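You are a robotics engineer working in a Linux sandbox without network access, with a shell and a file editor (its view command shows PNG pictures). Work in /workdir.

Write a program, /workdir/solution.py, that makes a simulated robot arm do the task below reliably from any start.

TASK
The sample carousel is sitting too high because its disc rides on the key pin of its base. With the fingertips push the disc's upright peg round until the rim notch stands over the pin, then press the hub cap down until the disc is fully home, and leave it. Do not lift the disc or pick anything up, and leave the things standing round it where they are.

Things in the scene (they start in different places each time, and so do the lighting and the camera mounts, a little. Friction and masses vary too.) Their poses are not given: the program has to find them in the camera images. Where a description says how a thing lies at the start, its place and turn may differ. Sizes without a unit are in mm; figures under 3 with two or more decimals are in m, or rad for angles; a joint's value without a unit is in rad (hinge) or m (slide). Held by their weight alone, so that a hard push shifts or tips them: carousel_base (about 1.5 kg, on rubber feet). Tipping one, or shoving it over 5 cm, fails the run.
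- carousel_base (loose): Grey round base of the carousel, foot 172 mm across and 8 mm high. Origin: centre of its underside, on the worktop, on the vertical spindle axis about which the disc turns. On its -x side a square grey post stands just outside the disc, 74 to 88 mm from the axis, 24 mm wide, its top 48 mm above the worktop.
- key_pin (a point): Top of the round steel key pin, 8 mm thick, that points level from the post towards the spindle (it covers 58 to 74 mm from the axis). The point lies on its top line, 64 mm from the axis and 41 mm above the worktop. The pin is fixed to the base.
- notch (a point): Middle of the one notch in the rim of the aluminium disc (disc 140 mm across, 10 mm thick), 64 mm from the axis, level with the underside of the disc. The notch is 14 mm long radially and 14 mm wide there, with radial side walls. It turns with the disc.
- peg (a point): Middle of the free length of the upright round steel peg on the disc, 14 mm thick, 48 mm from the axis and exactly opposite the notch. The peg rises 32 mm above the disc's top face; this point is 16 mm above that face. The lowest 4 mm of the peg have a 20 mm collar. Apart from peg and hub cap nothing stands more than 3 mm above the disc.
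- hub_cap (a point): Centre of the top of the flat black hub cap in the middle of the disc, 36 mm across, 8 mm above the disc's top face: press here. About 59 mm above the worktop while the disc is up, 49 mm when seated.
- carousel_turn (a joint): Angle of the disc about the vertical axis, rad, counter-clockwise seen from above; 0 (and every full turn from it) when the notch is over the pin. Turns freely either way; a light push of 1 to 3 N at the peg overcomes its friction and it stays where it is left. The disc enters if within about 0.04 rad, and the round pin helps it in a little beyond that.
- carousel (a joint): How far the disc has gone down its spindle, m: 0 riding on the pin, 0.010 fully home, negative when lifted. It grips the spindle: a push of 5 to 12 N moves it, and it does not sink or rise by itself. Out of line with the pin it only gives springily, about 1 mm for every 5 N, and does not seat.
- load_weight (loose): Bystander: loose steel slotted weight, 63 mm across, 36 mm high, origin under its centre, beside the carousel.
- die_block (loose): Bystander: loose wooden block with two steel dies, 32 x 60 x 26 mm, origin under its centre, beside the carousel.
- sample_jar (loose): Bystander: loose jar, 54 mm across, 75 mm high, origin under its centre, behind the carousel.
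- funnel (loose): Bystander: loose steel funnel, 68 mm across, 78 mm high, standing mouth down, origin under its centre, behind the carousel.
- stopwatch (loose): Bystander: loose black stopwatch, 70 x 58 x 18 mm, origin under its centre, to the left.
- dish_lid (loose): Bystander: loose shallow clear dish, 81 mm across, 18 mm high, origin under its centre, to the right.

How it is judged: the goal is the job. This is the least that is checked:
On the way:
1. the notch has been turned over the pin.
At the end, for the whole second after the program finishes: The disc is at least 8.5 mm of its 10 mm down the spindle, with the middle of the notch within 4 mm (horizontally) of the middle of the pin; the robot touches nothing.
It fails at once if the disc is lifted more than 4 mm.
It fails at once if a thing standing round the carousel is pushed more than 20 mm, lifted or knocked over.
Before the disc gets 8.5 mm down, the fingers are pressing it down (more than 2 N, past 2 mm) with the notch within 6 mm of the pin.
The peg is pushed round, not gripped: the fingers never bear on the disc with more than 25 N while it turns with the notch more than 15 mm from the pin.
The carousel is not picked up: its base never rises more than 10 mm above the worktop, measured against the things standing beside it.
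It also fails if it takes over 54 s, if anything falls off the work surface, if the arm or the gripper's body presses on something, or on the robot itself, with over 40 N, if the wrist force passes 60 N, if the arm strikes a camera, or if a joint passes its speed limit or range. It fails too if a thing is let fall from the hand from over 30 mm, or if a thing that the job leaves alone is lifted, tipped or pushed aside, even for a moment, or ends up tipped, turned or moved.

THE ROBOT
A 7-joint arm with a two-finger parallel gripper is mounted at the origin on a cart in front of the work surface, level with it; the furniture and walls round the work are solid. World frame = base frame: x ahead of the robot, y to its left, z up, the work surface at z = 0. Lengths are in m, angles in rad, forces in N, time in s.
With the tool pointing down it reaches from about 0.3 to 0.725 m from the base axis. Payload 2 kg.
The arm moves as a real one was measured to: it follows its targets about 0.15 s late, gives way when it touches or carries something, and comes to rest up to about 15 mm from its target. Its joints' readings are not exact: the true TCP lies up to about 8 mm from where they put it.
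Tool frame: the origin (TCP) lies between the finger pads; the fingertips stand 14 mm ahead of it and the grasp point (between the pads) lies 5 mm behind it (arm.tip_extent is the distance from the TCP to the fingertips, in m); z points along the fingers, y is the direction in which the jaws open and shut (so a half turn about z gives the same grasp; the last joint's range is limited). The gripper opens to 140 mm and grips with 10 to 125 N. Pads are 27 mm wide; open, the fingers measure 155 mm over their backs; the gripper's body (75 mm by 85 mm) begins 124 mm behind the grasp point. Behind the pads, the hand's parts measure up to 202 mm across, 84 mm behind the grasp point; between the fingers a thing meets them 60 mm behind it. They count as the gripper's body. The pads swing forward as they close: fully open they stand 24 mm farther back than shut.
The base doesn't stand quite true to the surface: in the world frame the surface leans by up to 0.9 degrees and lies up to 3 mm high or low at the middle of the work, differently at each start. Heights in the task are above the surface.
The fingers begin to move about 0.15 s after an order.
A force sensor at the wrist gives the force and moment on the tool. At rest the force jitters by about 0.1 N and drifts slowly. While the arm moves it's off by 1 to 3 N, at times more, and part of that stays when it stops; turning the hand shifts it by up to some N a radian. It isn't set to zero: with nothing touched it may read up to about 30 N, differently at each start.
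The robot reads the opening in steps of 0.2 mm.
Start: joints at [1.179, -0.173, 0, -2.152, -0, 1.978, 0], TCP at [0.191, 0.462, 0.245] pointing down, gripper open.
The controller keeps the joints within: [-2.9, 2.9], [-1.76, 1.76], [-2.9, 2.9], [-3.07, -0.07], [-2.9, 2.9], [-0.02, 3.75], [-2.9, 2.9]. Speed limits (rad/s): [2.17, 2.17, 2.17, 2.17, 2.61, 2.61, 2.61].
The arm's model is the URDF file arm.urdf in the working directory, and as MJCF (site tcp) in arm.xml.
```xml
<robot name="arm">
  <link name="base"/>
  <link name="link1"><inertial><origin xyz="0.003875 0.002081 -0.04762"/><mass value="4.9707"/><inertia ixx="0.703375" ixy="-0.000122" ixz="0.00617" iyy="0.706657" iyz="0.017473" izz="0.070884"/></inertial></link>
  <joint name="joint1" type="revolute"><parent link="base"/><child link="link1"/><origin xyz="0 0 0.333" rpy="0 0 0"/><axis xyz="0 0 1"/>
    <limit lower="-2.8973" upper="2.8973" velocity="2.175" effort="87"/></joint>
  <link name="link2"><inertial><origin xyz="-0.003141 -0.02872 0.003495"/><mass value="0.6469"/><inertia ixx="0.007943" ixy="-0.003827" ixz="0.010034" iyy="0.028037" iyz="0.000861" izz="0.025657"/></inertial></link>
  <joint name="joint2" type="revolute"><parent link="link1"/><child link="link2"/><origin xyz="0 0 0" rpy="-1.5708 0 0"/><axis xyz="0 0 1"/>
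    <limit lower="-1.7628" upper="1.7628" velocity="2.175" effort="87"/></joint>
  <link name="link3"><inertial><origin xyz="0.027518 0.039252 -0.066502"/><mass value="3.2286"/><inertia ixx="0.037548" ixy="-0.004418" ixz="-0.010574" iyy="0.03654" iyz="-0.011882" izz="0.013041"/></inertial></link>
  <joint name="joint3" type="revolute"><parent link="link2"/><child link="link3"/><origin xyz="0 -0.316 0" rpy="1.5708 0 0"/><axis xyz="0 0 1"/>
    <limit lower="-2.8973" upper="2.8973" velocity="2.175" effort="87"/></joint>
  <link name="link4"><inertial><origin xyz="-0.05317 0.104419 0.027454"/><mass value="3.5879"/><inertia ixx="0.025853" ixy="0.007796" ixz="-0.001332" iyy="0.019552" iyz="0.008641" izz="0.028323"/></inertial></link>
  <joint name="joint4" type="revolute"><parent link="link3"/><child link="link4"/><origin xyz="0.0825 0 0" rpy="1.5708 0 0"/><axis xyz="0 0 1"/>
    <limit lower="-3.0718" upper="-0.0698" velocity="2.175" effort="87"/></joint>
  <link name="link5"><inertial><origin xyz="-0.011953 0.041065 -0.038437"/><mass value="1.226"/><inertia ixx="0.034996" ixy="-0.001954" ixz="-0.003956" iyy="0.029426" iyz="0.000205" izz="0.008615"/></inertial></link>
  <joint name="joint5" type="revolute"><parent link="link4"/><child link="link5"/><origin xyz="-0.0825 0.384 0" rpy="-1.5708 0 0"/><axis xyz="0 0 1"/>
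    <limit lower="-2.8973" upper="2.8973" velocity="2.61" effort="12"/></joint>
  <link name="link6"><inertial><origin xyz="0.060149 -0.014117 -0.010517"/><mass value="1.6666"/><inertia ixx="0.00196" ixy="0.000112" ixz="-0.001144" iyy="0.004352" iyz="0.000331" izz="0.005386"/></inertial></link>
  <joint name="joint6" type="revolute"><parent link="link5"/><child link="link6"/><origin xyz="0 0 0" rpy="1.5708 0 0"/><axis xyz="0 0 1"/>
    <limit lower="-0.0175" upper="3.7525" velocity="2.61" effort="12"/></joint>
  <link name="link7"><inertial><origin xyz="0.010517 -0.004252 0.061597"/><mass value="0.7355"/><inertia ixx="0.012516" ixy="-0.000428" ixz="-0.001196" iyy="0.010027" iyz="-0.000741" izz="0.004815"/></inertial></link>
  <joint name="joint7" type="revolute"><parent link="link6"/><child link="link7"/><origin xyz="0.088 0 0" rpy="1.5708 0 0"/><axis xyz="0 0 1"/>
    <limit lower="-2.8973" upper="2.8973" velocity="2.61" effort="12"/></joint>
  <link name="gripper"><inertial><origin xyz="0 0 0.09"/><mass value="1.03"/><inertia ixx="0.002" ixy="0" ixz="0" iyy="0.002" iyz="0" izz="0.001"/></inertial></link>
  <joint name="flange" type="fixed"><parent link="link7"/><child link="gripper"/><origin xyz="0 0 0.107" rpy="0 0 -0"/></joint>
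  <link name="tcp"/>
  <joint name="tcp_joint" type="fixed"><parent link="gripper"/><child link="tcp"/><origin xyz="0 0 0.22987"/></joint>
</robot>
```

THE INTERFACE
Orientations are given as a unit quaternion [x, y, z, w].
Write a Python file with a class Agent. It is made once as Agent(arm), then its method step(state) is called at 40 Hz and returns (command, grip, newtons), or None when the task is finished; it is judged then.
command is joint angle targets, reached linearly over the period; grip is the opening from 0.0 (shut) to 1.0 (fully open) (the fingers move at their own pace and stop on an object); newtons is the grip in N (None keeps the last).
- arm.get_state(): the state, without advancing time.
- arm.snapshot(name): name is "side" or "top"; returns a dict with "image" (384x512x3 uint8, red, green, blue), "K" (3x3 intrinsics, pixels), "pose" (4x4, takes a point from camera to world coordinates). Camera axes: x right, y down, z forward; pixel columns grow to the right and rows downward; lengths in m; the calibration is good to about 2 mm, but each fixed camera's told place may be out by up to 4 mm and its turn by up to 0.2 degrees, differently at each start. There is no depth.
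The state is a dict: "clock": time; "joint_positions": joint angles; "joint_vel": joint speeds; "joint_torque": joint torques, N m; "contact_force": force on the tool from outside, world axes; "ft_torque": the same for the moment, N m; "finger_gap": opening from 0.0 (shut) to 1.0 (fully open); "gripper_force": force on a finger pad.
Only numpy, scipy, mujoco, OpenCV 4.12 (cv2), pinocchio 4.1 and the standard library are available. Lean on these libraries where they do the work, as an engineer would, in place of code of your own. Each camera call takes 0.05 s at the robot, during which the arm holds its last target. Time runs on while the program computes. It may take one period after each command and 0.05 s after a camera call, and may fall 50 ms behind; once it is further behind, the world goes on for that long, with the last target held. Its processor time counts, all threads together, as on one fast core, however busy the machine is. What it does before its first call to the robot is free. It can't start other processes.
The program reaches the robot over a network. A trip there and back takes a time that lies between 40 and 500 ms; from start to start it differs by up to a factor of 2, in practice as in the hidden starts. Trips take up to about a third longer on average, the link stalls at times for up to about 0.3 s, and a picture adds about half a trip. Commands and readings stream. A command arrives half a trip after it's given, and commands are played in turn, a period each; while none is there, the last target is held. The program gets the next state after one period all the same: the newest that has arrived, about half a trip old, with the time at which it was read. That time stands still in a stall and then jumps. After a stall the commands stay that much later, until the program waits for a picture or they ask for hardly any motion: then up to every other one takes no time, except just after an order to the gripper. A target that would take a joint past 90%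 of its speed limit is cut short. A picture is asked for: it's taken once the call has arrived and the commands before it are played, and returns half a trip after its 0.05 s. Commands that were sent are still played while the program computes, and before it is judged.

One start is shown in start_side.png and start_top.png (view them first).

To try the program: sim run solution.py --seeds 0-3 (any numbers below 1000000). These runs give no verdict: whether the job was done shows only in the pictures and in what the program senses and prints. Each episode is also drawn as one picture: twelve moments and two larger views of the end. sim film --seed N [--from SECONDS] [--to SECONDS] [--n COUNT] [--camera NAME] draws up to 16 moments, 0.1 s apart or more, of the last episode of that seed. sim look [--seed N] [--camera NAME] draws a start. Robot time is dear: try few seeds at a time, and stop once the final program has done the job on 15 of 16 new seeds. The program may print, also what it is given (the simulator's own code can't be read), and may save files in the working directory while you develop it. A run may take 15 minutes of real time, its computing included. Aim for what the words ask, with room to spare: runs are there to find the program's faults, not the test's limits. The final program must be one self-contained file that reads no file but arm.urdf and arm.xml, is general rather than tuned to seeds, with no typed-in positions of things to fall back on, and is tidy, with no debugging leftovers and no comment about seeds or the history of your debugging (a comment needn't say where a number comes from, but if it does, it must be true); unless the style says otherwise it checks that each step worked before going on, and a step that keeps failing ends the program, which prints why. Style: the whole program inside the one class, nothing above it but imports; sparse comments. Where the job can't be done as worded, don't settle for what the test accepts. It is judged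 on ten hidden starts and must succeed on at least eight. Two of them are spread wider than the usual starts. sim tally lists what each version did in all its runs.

View /workdir/start_side.png

View /workdir/start_top.png

```bash
cd /workdir; ls -la; cat arm.xml; sim --help; nproc
```

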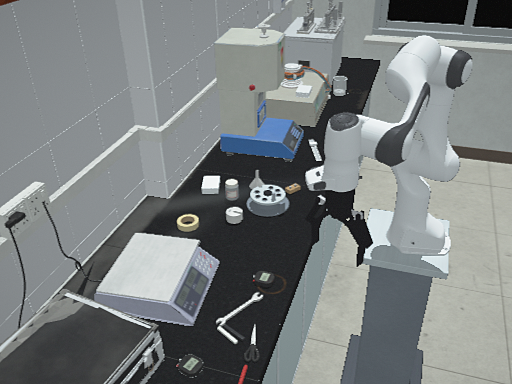

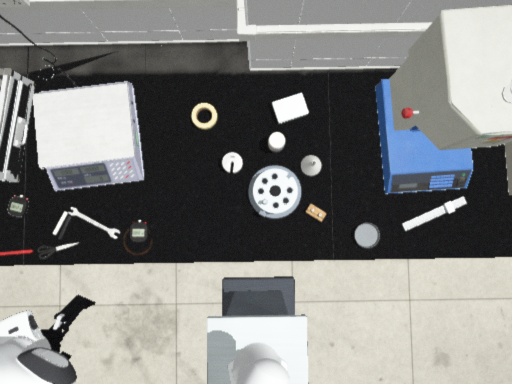

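```text
total 616
drwxr-xr-x  3 agent agent   4096 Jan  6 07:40 .
drwxr-xr-x 23 root  root    4096 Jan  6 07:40 ..
-rw-r--r--  1 agent agent   3564 Jan  1  1970 arm.urdf
-rw-r--r--  1 agent agent   2536 Jan  1  1970 arm.xml
drwxr-xr-x  2 agent agent   4096 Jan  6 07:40 pics
-rw-r--r--  1 agent agent 300503 Jan  1  1970 start_side.png
-rw-r--r--  1 agent agent 304369 Jan  1  1970 start_top.png
<mujoco model="arm">
  <compiler angle="radian" eulerseq="XYZ"/>
  <worldbody>
    <body name="link1" pos="0 0 0.333" euler="0 0 0">
      <joint name="joint1" axis="0 0 1" range="-2.8973 2.8973" armature="0.178"/>
      <inertial pos="0.003875 0.002081 -0.04762" mass="4.9707" fullinertia="0.703375 0.706657 0.070884 -0.000122 0.00617 0.017473"/>
      <body name="link2" pos="0 0 0" euler="-1.5708 0 0">
        <joint name="joint2" axis="0 0 1" range="-1.7628 1.7628" armature="0.224"/>
        <inertial pos="-0.003141 -0.02872 0.003495" mass="0.6469" fullinertia="0.007943 0.028037 0.025657 -0.003827 0.010034 0.000861"/>
        <body name="link3" pos="0 -0.316 0" euler="1.5708 0 0">
          <joint name="joint3" axis="0 0 1" range="-2.8973 2.8973" armature="0.163"/>
          <inertial pos="0.027518 0.039252 -0.066502" mass="3.2286" fullinertia="0.037548 0.03654 0.013041 -0.004418 -0.010574 -0.011882"/>
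          <body name="link4" pos="0.0825 0 0" euler="1.5708 0 0">
            <joint name="joint4" axis="0 0 1" range="-3.0718 -0.0698" armature="0.0147"/>
            <inertial pos="-0.05317 0.104419 0.027454" mass="3.5879" fullinertia="0.025853 0.019552 0.028323 0.007796 -0.001332 0.008641"/>
            <body name="link5" pos="-0.0825 0.384 0" euler="-1.5708 0 0">
              <joint name="joint5" axis="0 0 1" range="-2.8973 2.8973" armature="0.0793"/>
              <inertial pos="-0.011953 0.041065 -0.038437" mass="1.226" fullinertia="0.034996 0.029426 0.008615 -0.001954 -0.003956 0.000205"/>
              <body name="link6" pos="0 0 0" euler="1.5708 0 0">
                <joint name="joint6" axis="0 0 1" range="-0.0175 3.7525" armature="0.0414"/>
                <inertial pos="0.060149 -0.014117 -0.010517" mass="1.6666" fullinertia="0.00196 0.004352 0.005386 0.000112 -0.001144 0.000331"/>
                <body name="link7" pos="0.088 0 0" euler="1.5708 0 0">
                  <joint name="joint7" axis="0 0 1" range="-2.8973 2.8973" armature="0.0268"/>
                  <inertial pos="0.010517 -0.004252 0.061597" mass="0.7355" fullinertia="0.012516 0.010027 0.004815 -0.000428 -0.001196 -0.000741"/>
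                  <body name="gripper" pos="0 0 0.107" euler="0 0 -0">
                    <inertial pos="0 0 0.090" mass="1.03" diaginertia="0.002 0.002 0.001"/>
                    <site name="tcp" pos="0 0 0.22987"/>
                  </body>
                </body>
              </body>
            </body>
          </body>
        </body>
      </body>
    </body>
  </worldbody>
</mujoco>usage: sim [-h] {run,look,film,tally} ...

positional arguments:
  {run,look,film,tally}

options:
  -h, --help            show this help message and exit
4
```

```bash
cd /workdir; sim run --help; sim look --help; sim film --help; python3 -c "
import cv2
a=cv2.imread('start_top.png')[150:230,235:315];b=cv2.imread('start_side.png')[160:240,228:308]
import numpy as np
cv2.imwrite('z.png',np.hstack([cv2.resize(x,None,fx=10,fy=10,interpolation=cv2.INTER_CUBIC) for x in (a,b)]))"
```

View /workdir/z.png

```text
usage: sim run [-h] [--seeds SEEDS] [--film] program

positional arguments:
  program

options:
  -h, --help     show this help message and exit
  --seeds SEEDS
  --film
usage: sim look [-h] [--seed SEED] [--camera CAMERA]

options:
  -h, --help       show this help message and exit
  --seed SEED
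  --camera CAMERA
usage: sim film [-h] [--seed SEED] [--from START] [--to STOP] [--n N]
                [--camera CAMERA]

options:
  -h, --help       show this help message and exit
  --seed SEED
  --from START
  --to STOP
  --n N
  --camera CAMERA
```

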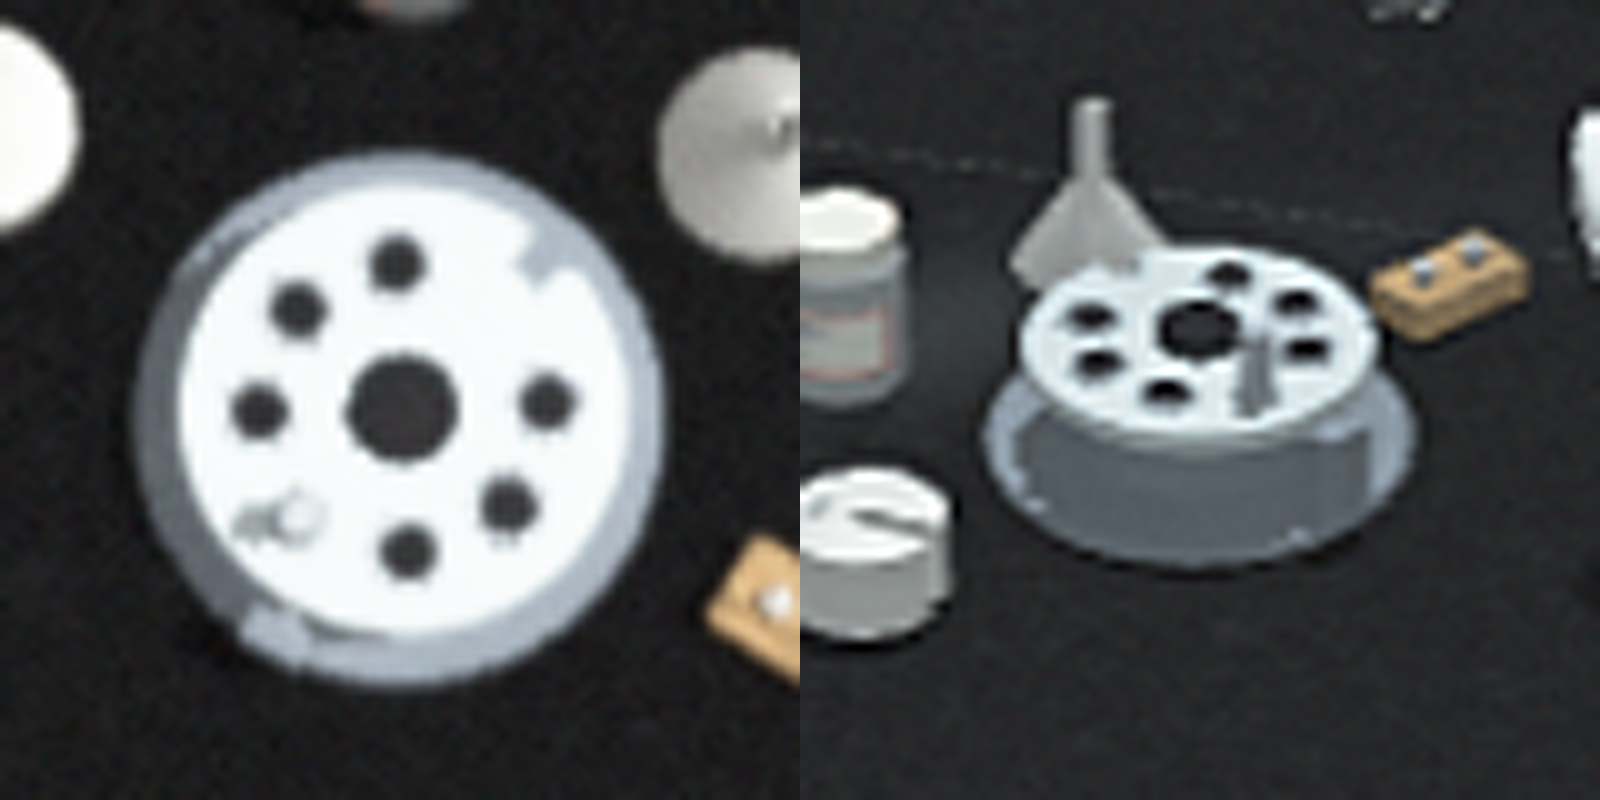

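```bash
cd /workdir; sim look --seed 1; sim look --seed 2 --camera top; ls -la pics; python3 -c "
import cv2,glob
for f in glob.glob('pics/*'): print(f,cv2.imread(f).shape)"
```

```text
picture: /workdir/pics/look_1.png
picture: /workdir/pics/look_2.png
total 620
drwxr-xr-x 2 agent agent   4096 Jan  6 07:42 .
drwxr-xr-x 3 agent agent   4096 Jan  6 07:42 ..
-rw-r--r-- 1 agent agent 307690 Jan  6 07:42 look_1.png
-rw-r--r-- 1 agent agent 312153 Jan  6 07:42 look_2.png
pics/look_1.png (384, 512, 3)
pics/look_2.png (384, 512, 3)
```

```bash
cd /workdir; mkdir -p looks data; for s in $(seq 0 23); do for c in top side; do sim look --seed $s --camera $c >/dev/null; cp pics/look_$s.png looks/${c}_$s.png; done; done
cat > probe.py <<'E'
import numpy as np, pickle, time, os
class Agent:
    def __init__(s, arm):
        s.arm=arm
        print([a for a in dir(arm) if not a.startswith('_')], arm.tip_extent)
        d={}
        print(arm.get_state())
        for n in ('top','side'):
            d[n]=[]
            for i in range(3):
                d[n].append(arm.snapshot(n)); print(arm.get_state()['clock'])
            print(d[n][0]['K'],d[n][0]['pose'], d[n][0].keys())
        pickle.dump(d,open('data/probe_%d.pkl'%len(os.listdir('data')),'wb'))
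    def step(s,st): return None
E
sim run probe.py --seeds 0-1
python3 -c "
import cv2,numpy as np
r=[cv2.resize(cv2.imread(f'looks/top_{s}.png')[120:250,195:325],None,fx=2.5,fy=2.5,interpolation=cv2.INTER_CUBIC) for s in range(24)]
cv2.imwrite('z.png',np.vstack([np.hstack(r[i*6:i*6+6]) for i in range(4)]))"
```

View /workdir/z.png

```text
seed 0: ran (2.11 s)
  peaks (forces smoothed over 0.04 s; joint_speed as a share of its limit): {'wrist_N': 0.05, 'joint_speed': 0.0}
  printed:
    ['IKError', 'get_state', 'snapshot', 'tip_extent'] 0.014
    {'clock': 0.0, 'joint_positions': array([ 1.17899881e+00, -1.74336579e-01,  2.71585877e-06, -2.15368707e+00,
           -2.89053351e-07,  1.97837032e+00,  2.13035900e-06]), 'joint_vel': array([-0.0028021 , -0.00107312, -0.00229649,  0.00027041,  0.00122848,
            0.00366208,  0.00051304]), 'joint_torque': array([ -0.10723897, -25.83086354,  -0.26642   ,  24.1336005 ,
             0.64739751,   2.6231385 ,   0.04950122]), 'contact_force': array([ 2.35974672,  4.28954042, -7.16929427]), 'ft_torque': array([ 0.10012375, -0.13937917, -0.05182975]), 'gripper_force': 0.0, 'finger_gap': 1.0}
    0.1083
    0.2417
    0.3833
    [[427.85349711   0.         258.54869612]
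     [  0.         427.85349711 187.73428387]
     [  0.           0.           1.        ]] [[ 0.00409745 -0.99658802  0.08243505  0.46288493]
     [-0.99997055 -0.00354852  0.00680425 -0.00184141]
     [-0.00648852 -0.0824605  -0.99657321  1.38272116]
     [ 0.          0.          0.          1.        ]] dict_keys(['image', 'K', 'pose'])
    0.5167
    0.65
    0.7833
    [[508.83019689   0.         255.86991827]
     [  0.         508.83019689 195.40069233]
     [  0.           0.           1.        ]] [[-0.95207688 -0.15629356  0.26291052  0.02701385]
     [-0.30548515  0.52839283 -0.79213625  1.55912076]
     [-0.01511424 -0.83448987 -0.55081595  1.17149468]
     [ 0.          0.          0.          1.        ]] dict_keys(['image', 'K', 'pose'])
seed 1: ran (1.97 s)
  peaks (forces smoothed over 0.04 s; joint_speed as a share of its limit): {'wrist_N': 0.03, 'joint_speed': 0.0}
  printed:
    ['IKError', 'get_state', 'snapshot', 'tip_extent'] 0.014
    {'clock': 0.0, 'joint_positions': array([ 1.17900027e+00, -1.74321472e-01,  5.48264672e-07, -2.15367486e+00,
            2.39567182e-08,  1.97837202e+00, -6.52251983e-07]), 'joint_vel': array([-2.43156300e-03,  8.21100587e-06,  3.16893007e-03,  2.77586711e-03,
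            1.95635497e-03,  2.29578609e-03,  1.16506671e-03]), 'joint_torque': array([ -0.31800355, -25.42917827,  -0.50238599,  24.2281117 ,
             0.66202098,   2.66289623,   0.05014477]), 'contact_force': array([ 0.57084957, -4.26466225, -1.85342974]), 'ft_torque': array([-0.04372828,  0.01081267, -0.05118044]), 'gripper_force': 0.0, 'finger_gap': 1.0}
    0.0917
    0.2083
    0.3167
    [[427.85349711   0.         258.54869612]
     [  0.         427.85349711 187.73428387]
     [  0.           0.           1.        ]] [[-1.92704622e-02 -9.98776132e-01  4.55509396e-02  4.81884927e-01]
     [-9.99783429e-01  1.88917964e-02 -8.72898418e-03 -6.11517523e-04]
     [ 7.85776197e-03 -4.57092862e-02 -9.98923879e-01  1.37798272e+00]
     [ 0.00000000e+00  0.00000000e+00  0.00000000e+00  1.00000000e+00]] dict_keys(['image', 'K', 'pose'])
    0.425
    0.5417
    0.65
    [[508.83019689   0.         255.86991827]
     [  0.         508.83019689 195.40069233]
     [  0.           0.           1.        ]] [[-0.95522466 -0.16863362  0.24312249  0.05891186]
     [-0.29583665  0.53003418 -0.79469771  1.5750165 ]
     [ 0.00514952 -0.83103939 -0.55618973  1.18341482]
     [ 0.          0.          0.          1.        ]] dict_keys(['image', 'K', 'pose'])
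2 run
cp: cannot stat 'pics/look_0.png': No such file or directory
cp: cannot stat 'pics/look_0.png': No such file or directory
[ WARN:0@0.012] global loadsave.cpp:275 findDecoder imread_('looks/top_0.png'): can't open/read file: check file path/integrity
Traceback (most recent call last):
  File "<string>", line 3, in <module>
    r=[cv2.resize(cv2.imread(f'looks/top_{s}.png')[120:250,195:325],None,fx=2.5,fy=2.5,interpolation=cv2.INTER_CUBIC) for s in range(24)]
                  ~~~~~~~~~~~~~~~~~~~~~~~~~~~~~~~~^^^^^^^^^^^^^^^^^
TypeError: 'NoneType' object is not subscriptable
```

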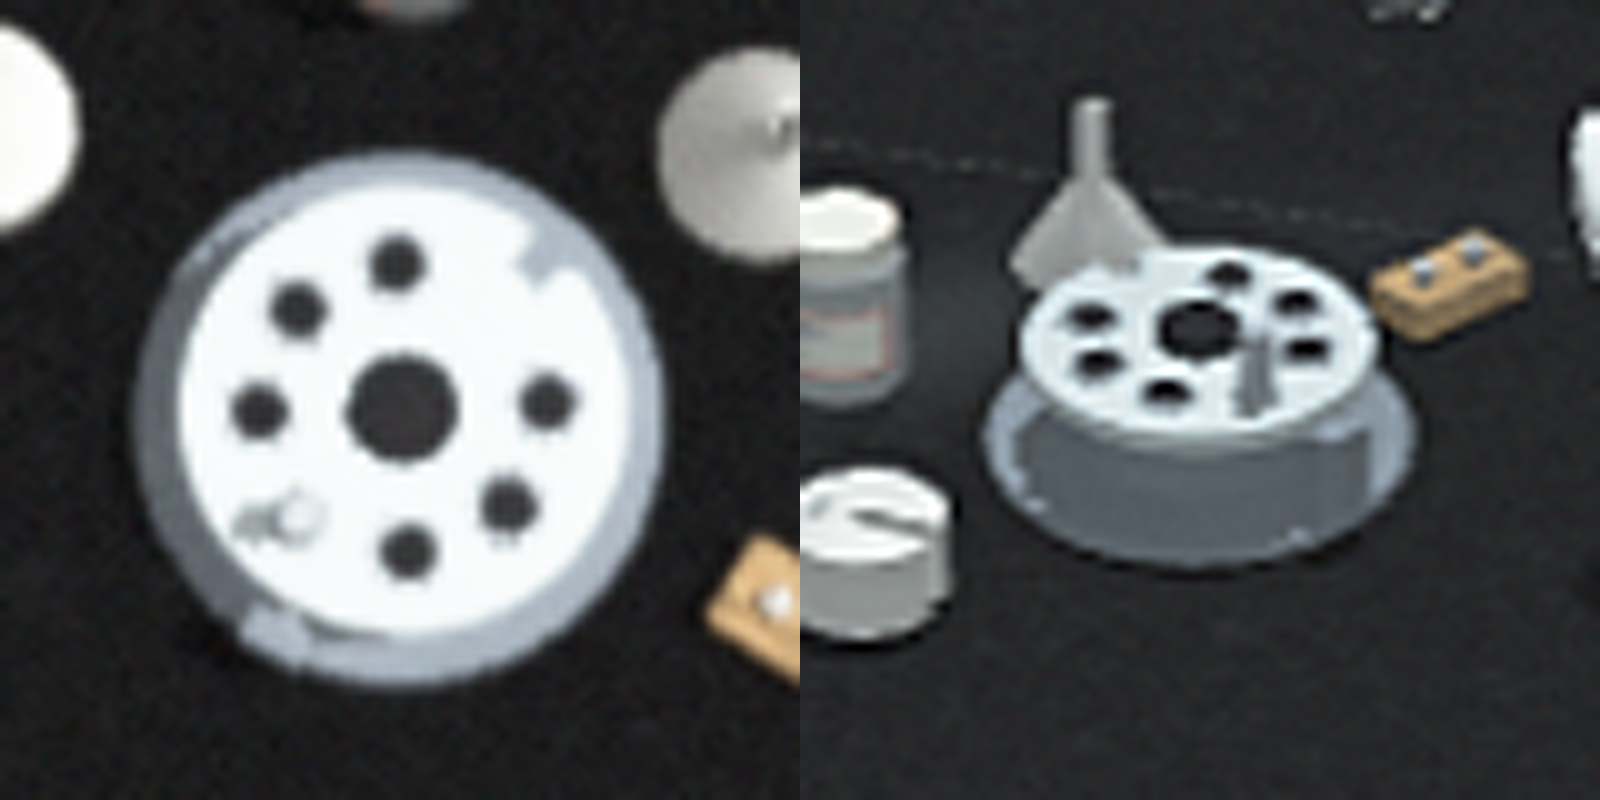

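```bash
cd /workdir; ls pics | head -50; sim look --seed 0;  for c in top side; do sim look --seed 24 --camera $c >/dev/null; cp pics/look_24.png looks/${c}_24.png; done
python3 -c "
import cv2,numpy as np
r=[cv2.resize(cv2.imread(f'looks/top_{s}.png')[120:250,195:325],None,fx=2.5,fy=2.5,interpolation=cv2.INTER_CUBIC) for s in range(1,25)]
cv2.imwrite('z.png',np.vstack([np.hstack(r[i*6:i*6+6]) for i in range(4)]))"
```

View /workdir/z.png

```text
look_1.png
look_10.png
look_11.png
look_12.png
look_13.png
look_14.png
look_15.png
look_16.png
look_17.png
look_18.png
look_19.png
look_2.png
look_20.png
look_21.png
look_22.png
look_23.png
look_24.png
look_25.png
look_26.png
look_27.png
look_28.png
look_29.png
look_3.png
look_30.png
look_31.png
look_32.png
look_33.png
look_34.png
look_35.png
look_36.png
look_37.png
look_38.png
look_39.png
look_4.png
look_40.png
look_41.png
look_42.png
look_43.png
look_44.png
look_45.png
look_46.png
look_47.png
look_48.png
look_49.png
look_5.png
look_50.png
look_6.png
look_7.png
look_8.png
look_9.png
picture: /workdir/pics/look_51.png
```

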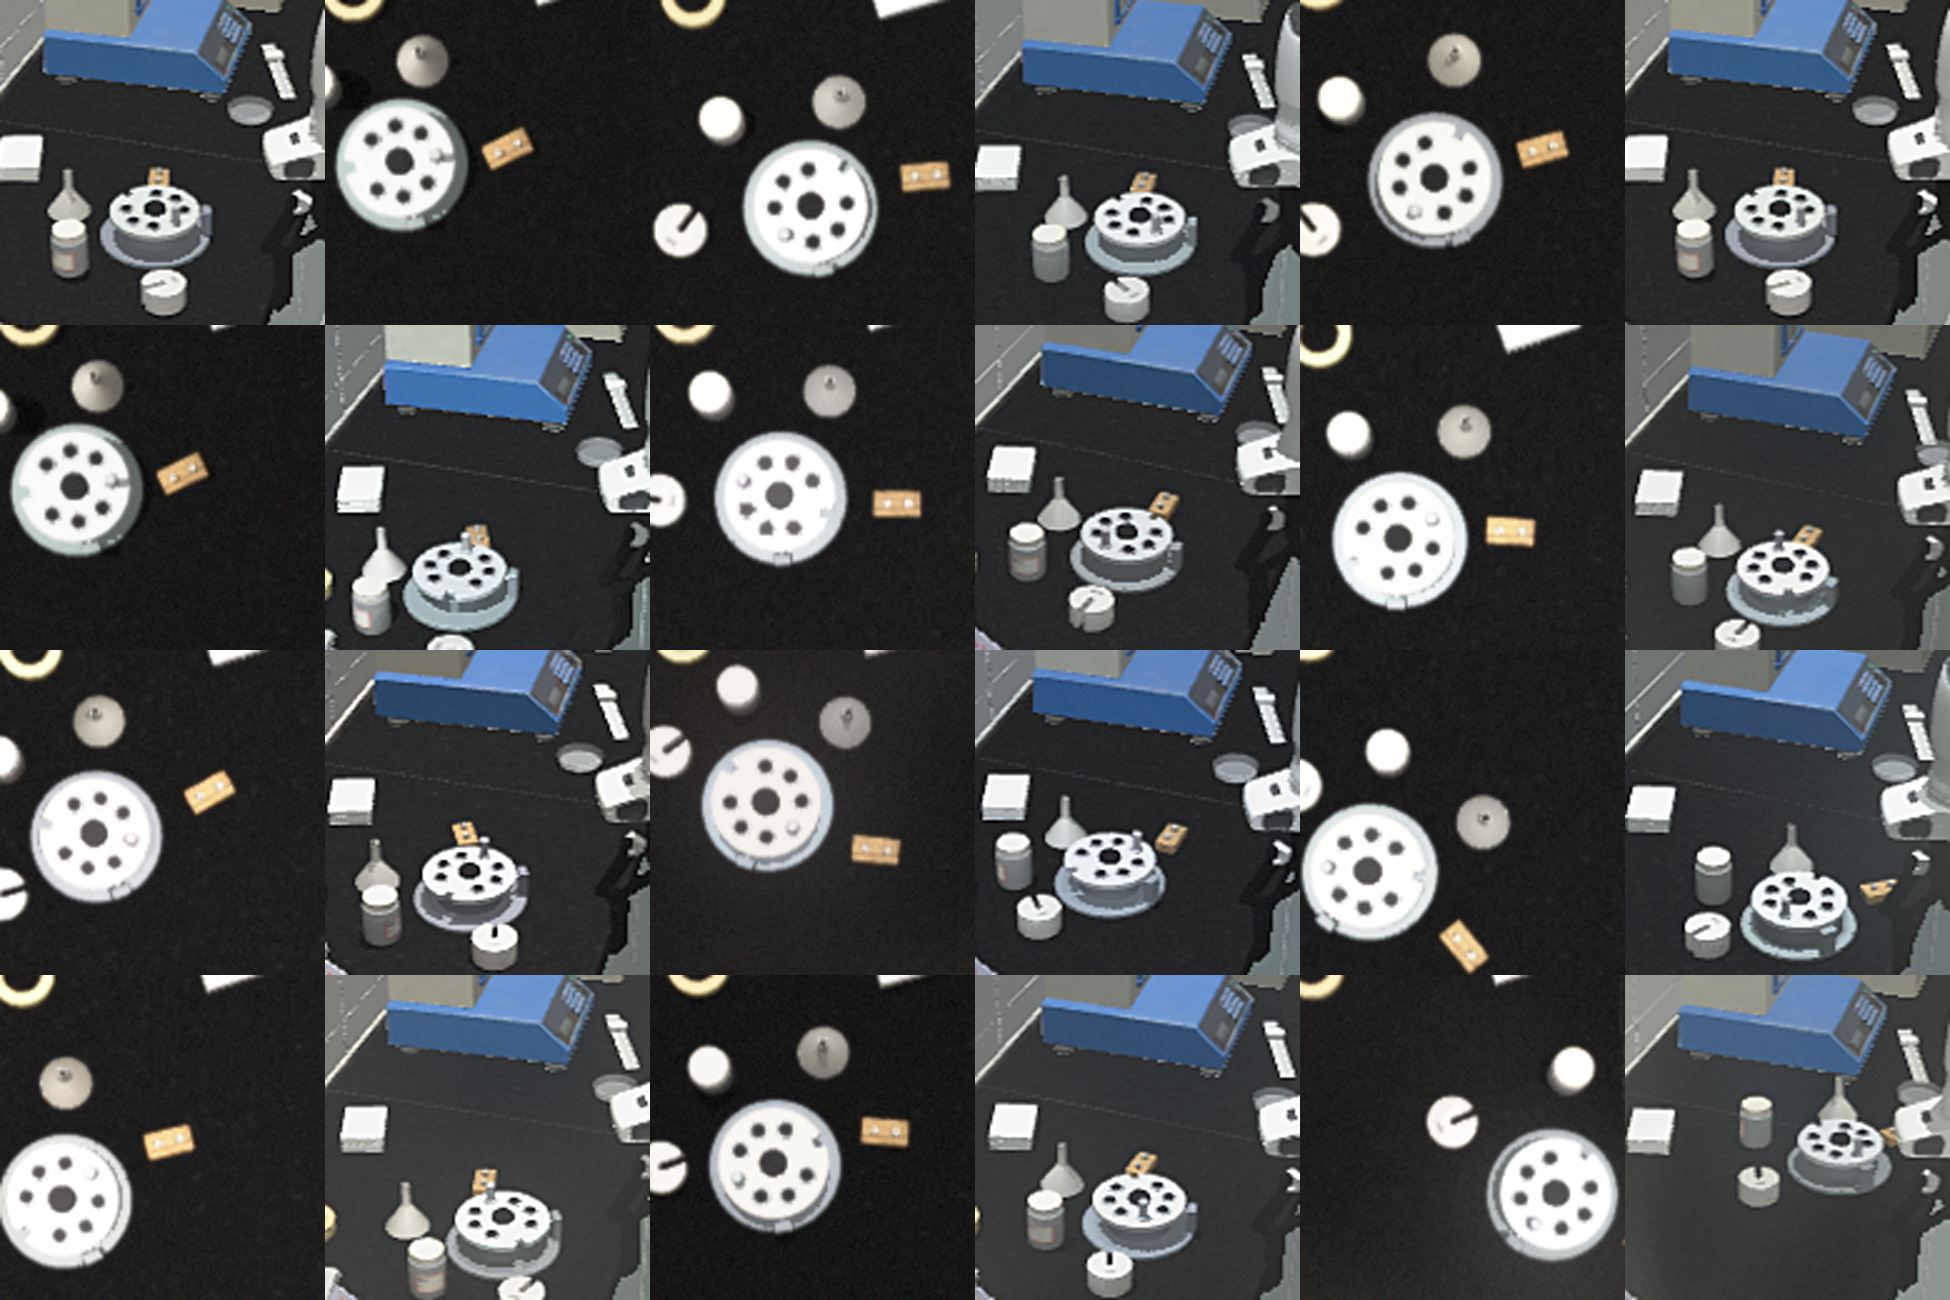

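```bash
cd /workdir; rm looks/*; for s in $(seq 0 23); do cp pics/look_$((3+2*s)).png looks/top_$s.png; cp pics/look_$((4+2*s)).png looks/side_$s.png; done
cat > m.py <<'E'
import cv2,numpy as np
r=[]
for s in range(24):
    im=cv2.imread(f'looks/top_{s}.png');g=cv2.cvtColor(im,6)
    n,l,st,c=cv2.connectedComponentsWithStats((g>70).astype('u1'))
    i=min(range(1,n),key=lambda i:abs(st[i,2]-54)+abs(st[i,3]-54))
    x,y=st[i,0]+st[i,2]//2,st[i,1]+st[i,3]//2
    r.append(cv2.resize(im[y-32:y+32,x-32:x+32],None,fx=5,fy=5,interpolation=cv2.INTER_CUBIC))
cv2.imwrite('z.png',np.vstack([np.hstack(r[i*6:i*6+6]) for i in range(4)]))
E
python3 m.py
```

View /workdir/z.png

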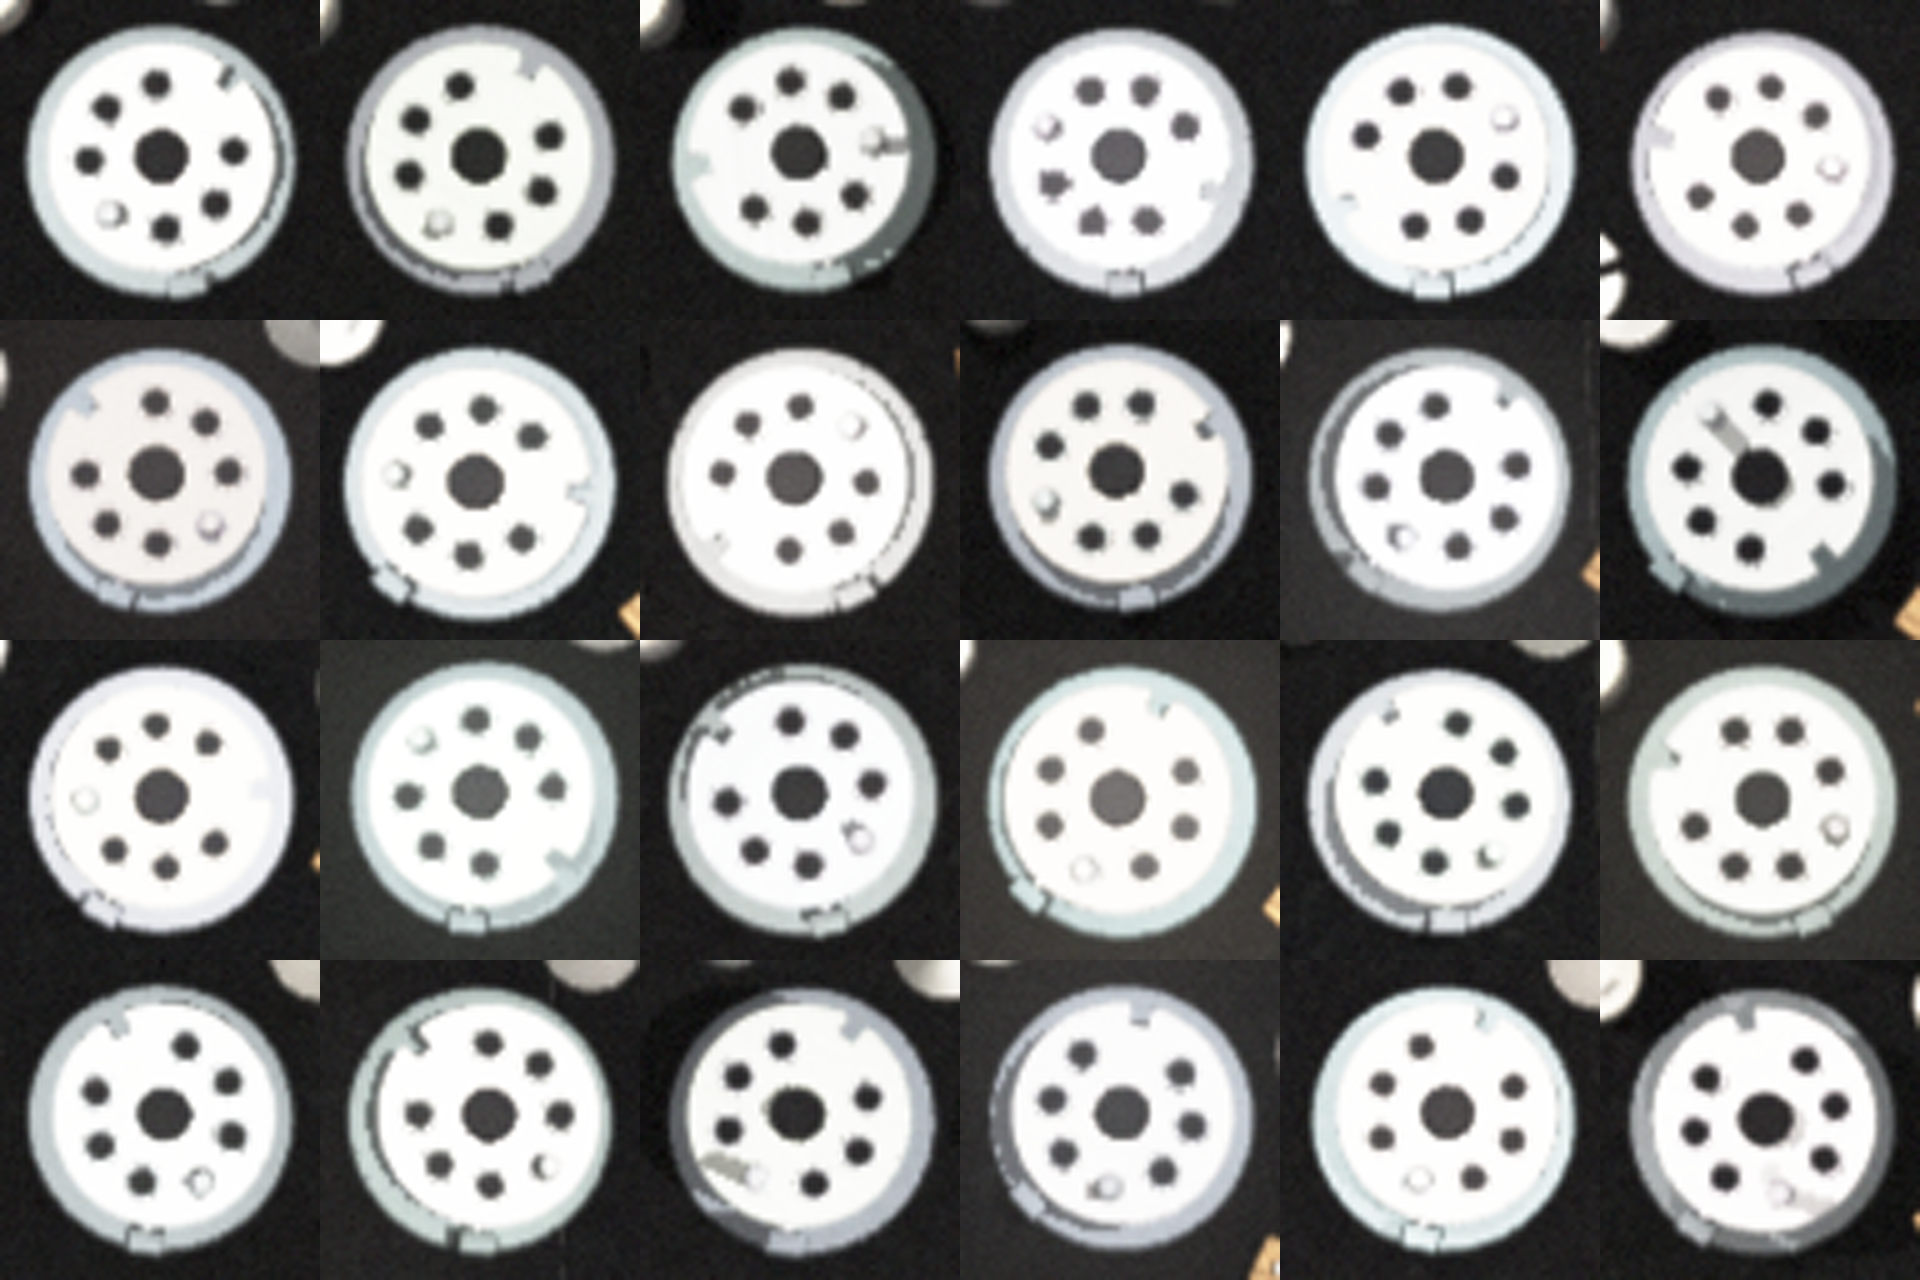

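```bash
cd /workdir; cat > probe.py <<'E'
import pickle, os
class Agent:
    def __init__(s, arm):
        d={n:[arm.snapshot(n)] for n in ('top','side')}
        pickle.dump(d,open('data/tmp_%d.pkl'%int(d['top'][0]['image'].astype(int).sum()),'wb'))
    def step(s,st): return None
E
sim run probe.py --seeds 2-15 | grep -c ran
python3 - <<'E'
import glob,pickle,cv2,numpy as np,os
L=[cv2.imread(f'looks/top_{s}.png')[...,::-1].astype(float) for s in range(24)]
for f in glob.glob('data/*.pkl'):
    d=pickle.load(open(f,'rb'));e=[np.abs(d['top'][0]['image']-l).mean() for l in L]
    s=int(np.argmin(e));print(s,round(min(e),2),d['top'][0]['pose'][:3,3].round(3),d['side'][0]['pose'][:3,3].round(3), d['top'][0]['K'][0]);os.rename(f,f'data/s{s}.pkl')
d=pickle.load(open('data/s0.pkl','rb'))
print((d['top'][0]['image'].astype(float)-d['top'][1]['image']).std())
np.set_printoptions(linewidth=250)
print(d['top'][0]['image'][210:236,246:274,1])
E
```

```text
14
2 2.1 [ 0.446 -0.023  1.403] [0.046 1.555 1.188] [427.85349711   0.         258.54869612]
5 2.0 [ 0.441 -0.021  1.403] [0.057 1.549 1.183] [427.85349711   0.         258.54869612]
8 1.97 [0.447 0.006 1.394] [0.062 1.58  1.172] [427.85349711   0.         258.54869612]
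1 2.04 [ 4.820e-01 -1.000e-03  1.378e+00] [0.059 1.575 1.183] [427.85349711   0.         258.54869612]
7 1.99 [ 0.457 -0.008  1.374] [0.021 1.535 1.165] [427.85349711   0.         258.54869612]
15 1.91 [ 0.439 -0.034  1.37 ] [0.056 1.537 1.187] [427.85349711   0.         258.54869612]
10 1.94 [ 0.467 -0.013  1.41 ] [0.053 1.581 1.17 ] [427.85349711   0.         258.54869612]
0 2.11 [ 0.463 -0.002  1.383] [0.027 1.559 1.171] [427.85349711   0.         258.54869612]
12 2.03 [ 4.320e-01 -1.000e-03  1.406e+00] [0.039 1.564 1.159] [427.85349711   0.         258.54869612]
14 2.0 [ 4.310e-01 -1.000e-03  1.373e+00] [0.052 1.589 1.147] [427.85349711   0.         258.54869612]
4 2.01 [0.479 0.    1.378] [0.044 1.579 1.182] [427.85349711   0.         258.54869612]
11 2.13 [0.434 0.003 1.371] [0.025 1.572 1.145] [427.85349711   0.         258.54869612]
6 2.16 [ 0.464 -0.026  1.407] [0.043 1.559 1.19 ] [427.85349711   0.         258.54869612]
9 2.23 [ 4.51e-01 -1.00e-03  1.40e+00] [0.058 1.555 1.159] [427.85349711   0.         258.54869612]
13 1.96 [ 0.476 -0.023  1.383] [0.064 1.546 1.169] [427.85349711   0.         258.54869612]
3 2.07 [ 0.444 -0.015  1.395] [0.009 1.559 1.166] [427.85349711   0.         258.54869612]
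2.815940637099071
[[254 250 249 249 251 253 254 254 254 254 254 254 254 254 254 254 254 254 254 253 244 172  86  59  58  62 122 238]
 [250 234 232 225 206 226 253 254 254 254 254 254 254 254 254 254 254 254 254 253 246 135  55  52  51  50  86 227]
 [238 231 242 238 186 152 226 253 254 254 254 253 253 249 249 251 253 254 254 253 241 140  63  49  46  51 101 231]
 [231 240 246 244 198 127 181 253 254 254 253 251 247 214 206 229 241 253 254 253 245 174  98  64  65  76 156 240]
 [228 234 243 241 184 128 180 253 254 253 238 230 176 112 106 134 183 238 253 254 252 226 193 134 143 157 221 252]
 [227 208 210 199 150 159 200 253 254 253 235 167  88  56  56  67 121 233 253 254 254 251 244 220 210 234 251 254]
 [250 221 214 210 205 247 251 254 254 254 246 139  57  52  51  51  92 223 250 254 254 254 253 251 251 252 253 254]
 [254 251 251 252 252 254 254 254 254 254 241 139  62  54  52  58 102 230 252 254 254 254 254 253 253 253 254 254]
 [254 254 254 254 254 254 254 254 254 253 231 166 101  73  69  72 148 225 253 254 254 254 254 254 254 254 253 253]
 [254 254 254 254 254 254 254 254 254 254 251 226 208 158 146 162 208 216 253 254 254 254 254 254 254 253 252 234]
 [251 254 254 254 254 254 254 254 254 254 253 252 246 217 209 232 249 250 253 254 254 254 254 254 253 249 228 170]
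 [235 247 252 253 254 254 254 254 254 254 254 254 253 252 252 252 253 254 254 254 254 253 253 253 238 202 201 195]
 [226 230 238 247 252 253 253 254 254 254 254 254 254 254 254 254 254 254 253 253 253 249 237 213 173 194 209 211]
 [225 224 224 231 237 242 247 251 252 253 253 254 254 254 254 254 253 253 250 242 226 194 171 195 193 211 214 212]
 [222 223 221 223 223 225 229 236 238 241 244 240 247 249 246 245 236 224 219 176 152 183 190 206 207 213 213 203]
 [211 221 219 223 218 220 220 220 220 223 226 218 227 229 227 223 185 172 184 155 166 180 150 152 200 207 192 142]
 [147 199 211 217 218 220 218 218 217 217 217 216 216 218 207 202 186 193 201 193 192 175 119 105 137 137 112  67]
 [ 66 111 143 172 204 213 218 217 217 216 217 218 217 216 191 205 208 208 204 205 202 187 117  70  61  55  41  31]
 [ 22  40  59  87 125 161 173 200 207 209 211 212 216 211 186 202 209 211 208 206 203 187 101  42  20  22  24  27]
 [ 27  25  24  31  51  77  83 109 126 130 145 163 167 161 144 195 201 194 184 156 129 112  56  27  19  23  27  28]
 [ 24  21  23  25  25  29  32  40  45  48  59  78  82  82  73 114 124 112  98  72  53  44  34  23  27  25  27  23]
 [ 25  26  26  23  28  29  25  23  26  25  27  33  33  32  29  39  43  42  36  28  27  24  20  27  29  17  23  27]
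 [ 23  28  29  27  24  23  25  28  23  23  22  25  26  26  29  25  25  24  28  24  17  24  26  25  22  24  18  25]
 [ 24  23  22  26  22  29  24  20  27  29  26  23  21  24  22  25  22  29  23  26  25  25  22  23  28  24  23  24]
 [ 21  27  20  26  23  23  25  28  26  23  25  22  26  25  26  25  26  24  25  20  26  18  24  22  22  23  22  23]
 [ 23  28  24  28  23  29  25  26  23  22  24  22  28  27  23  24  27  23  26  24  23  27  23  21  23  27  22  25]]
```

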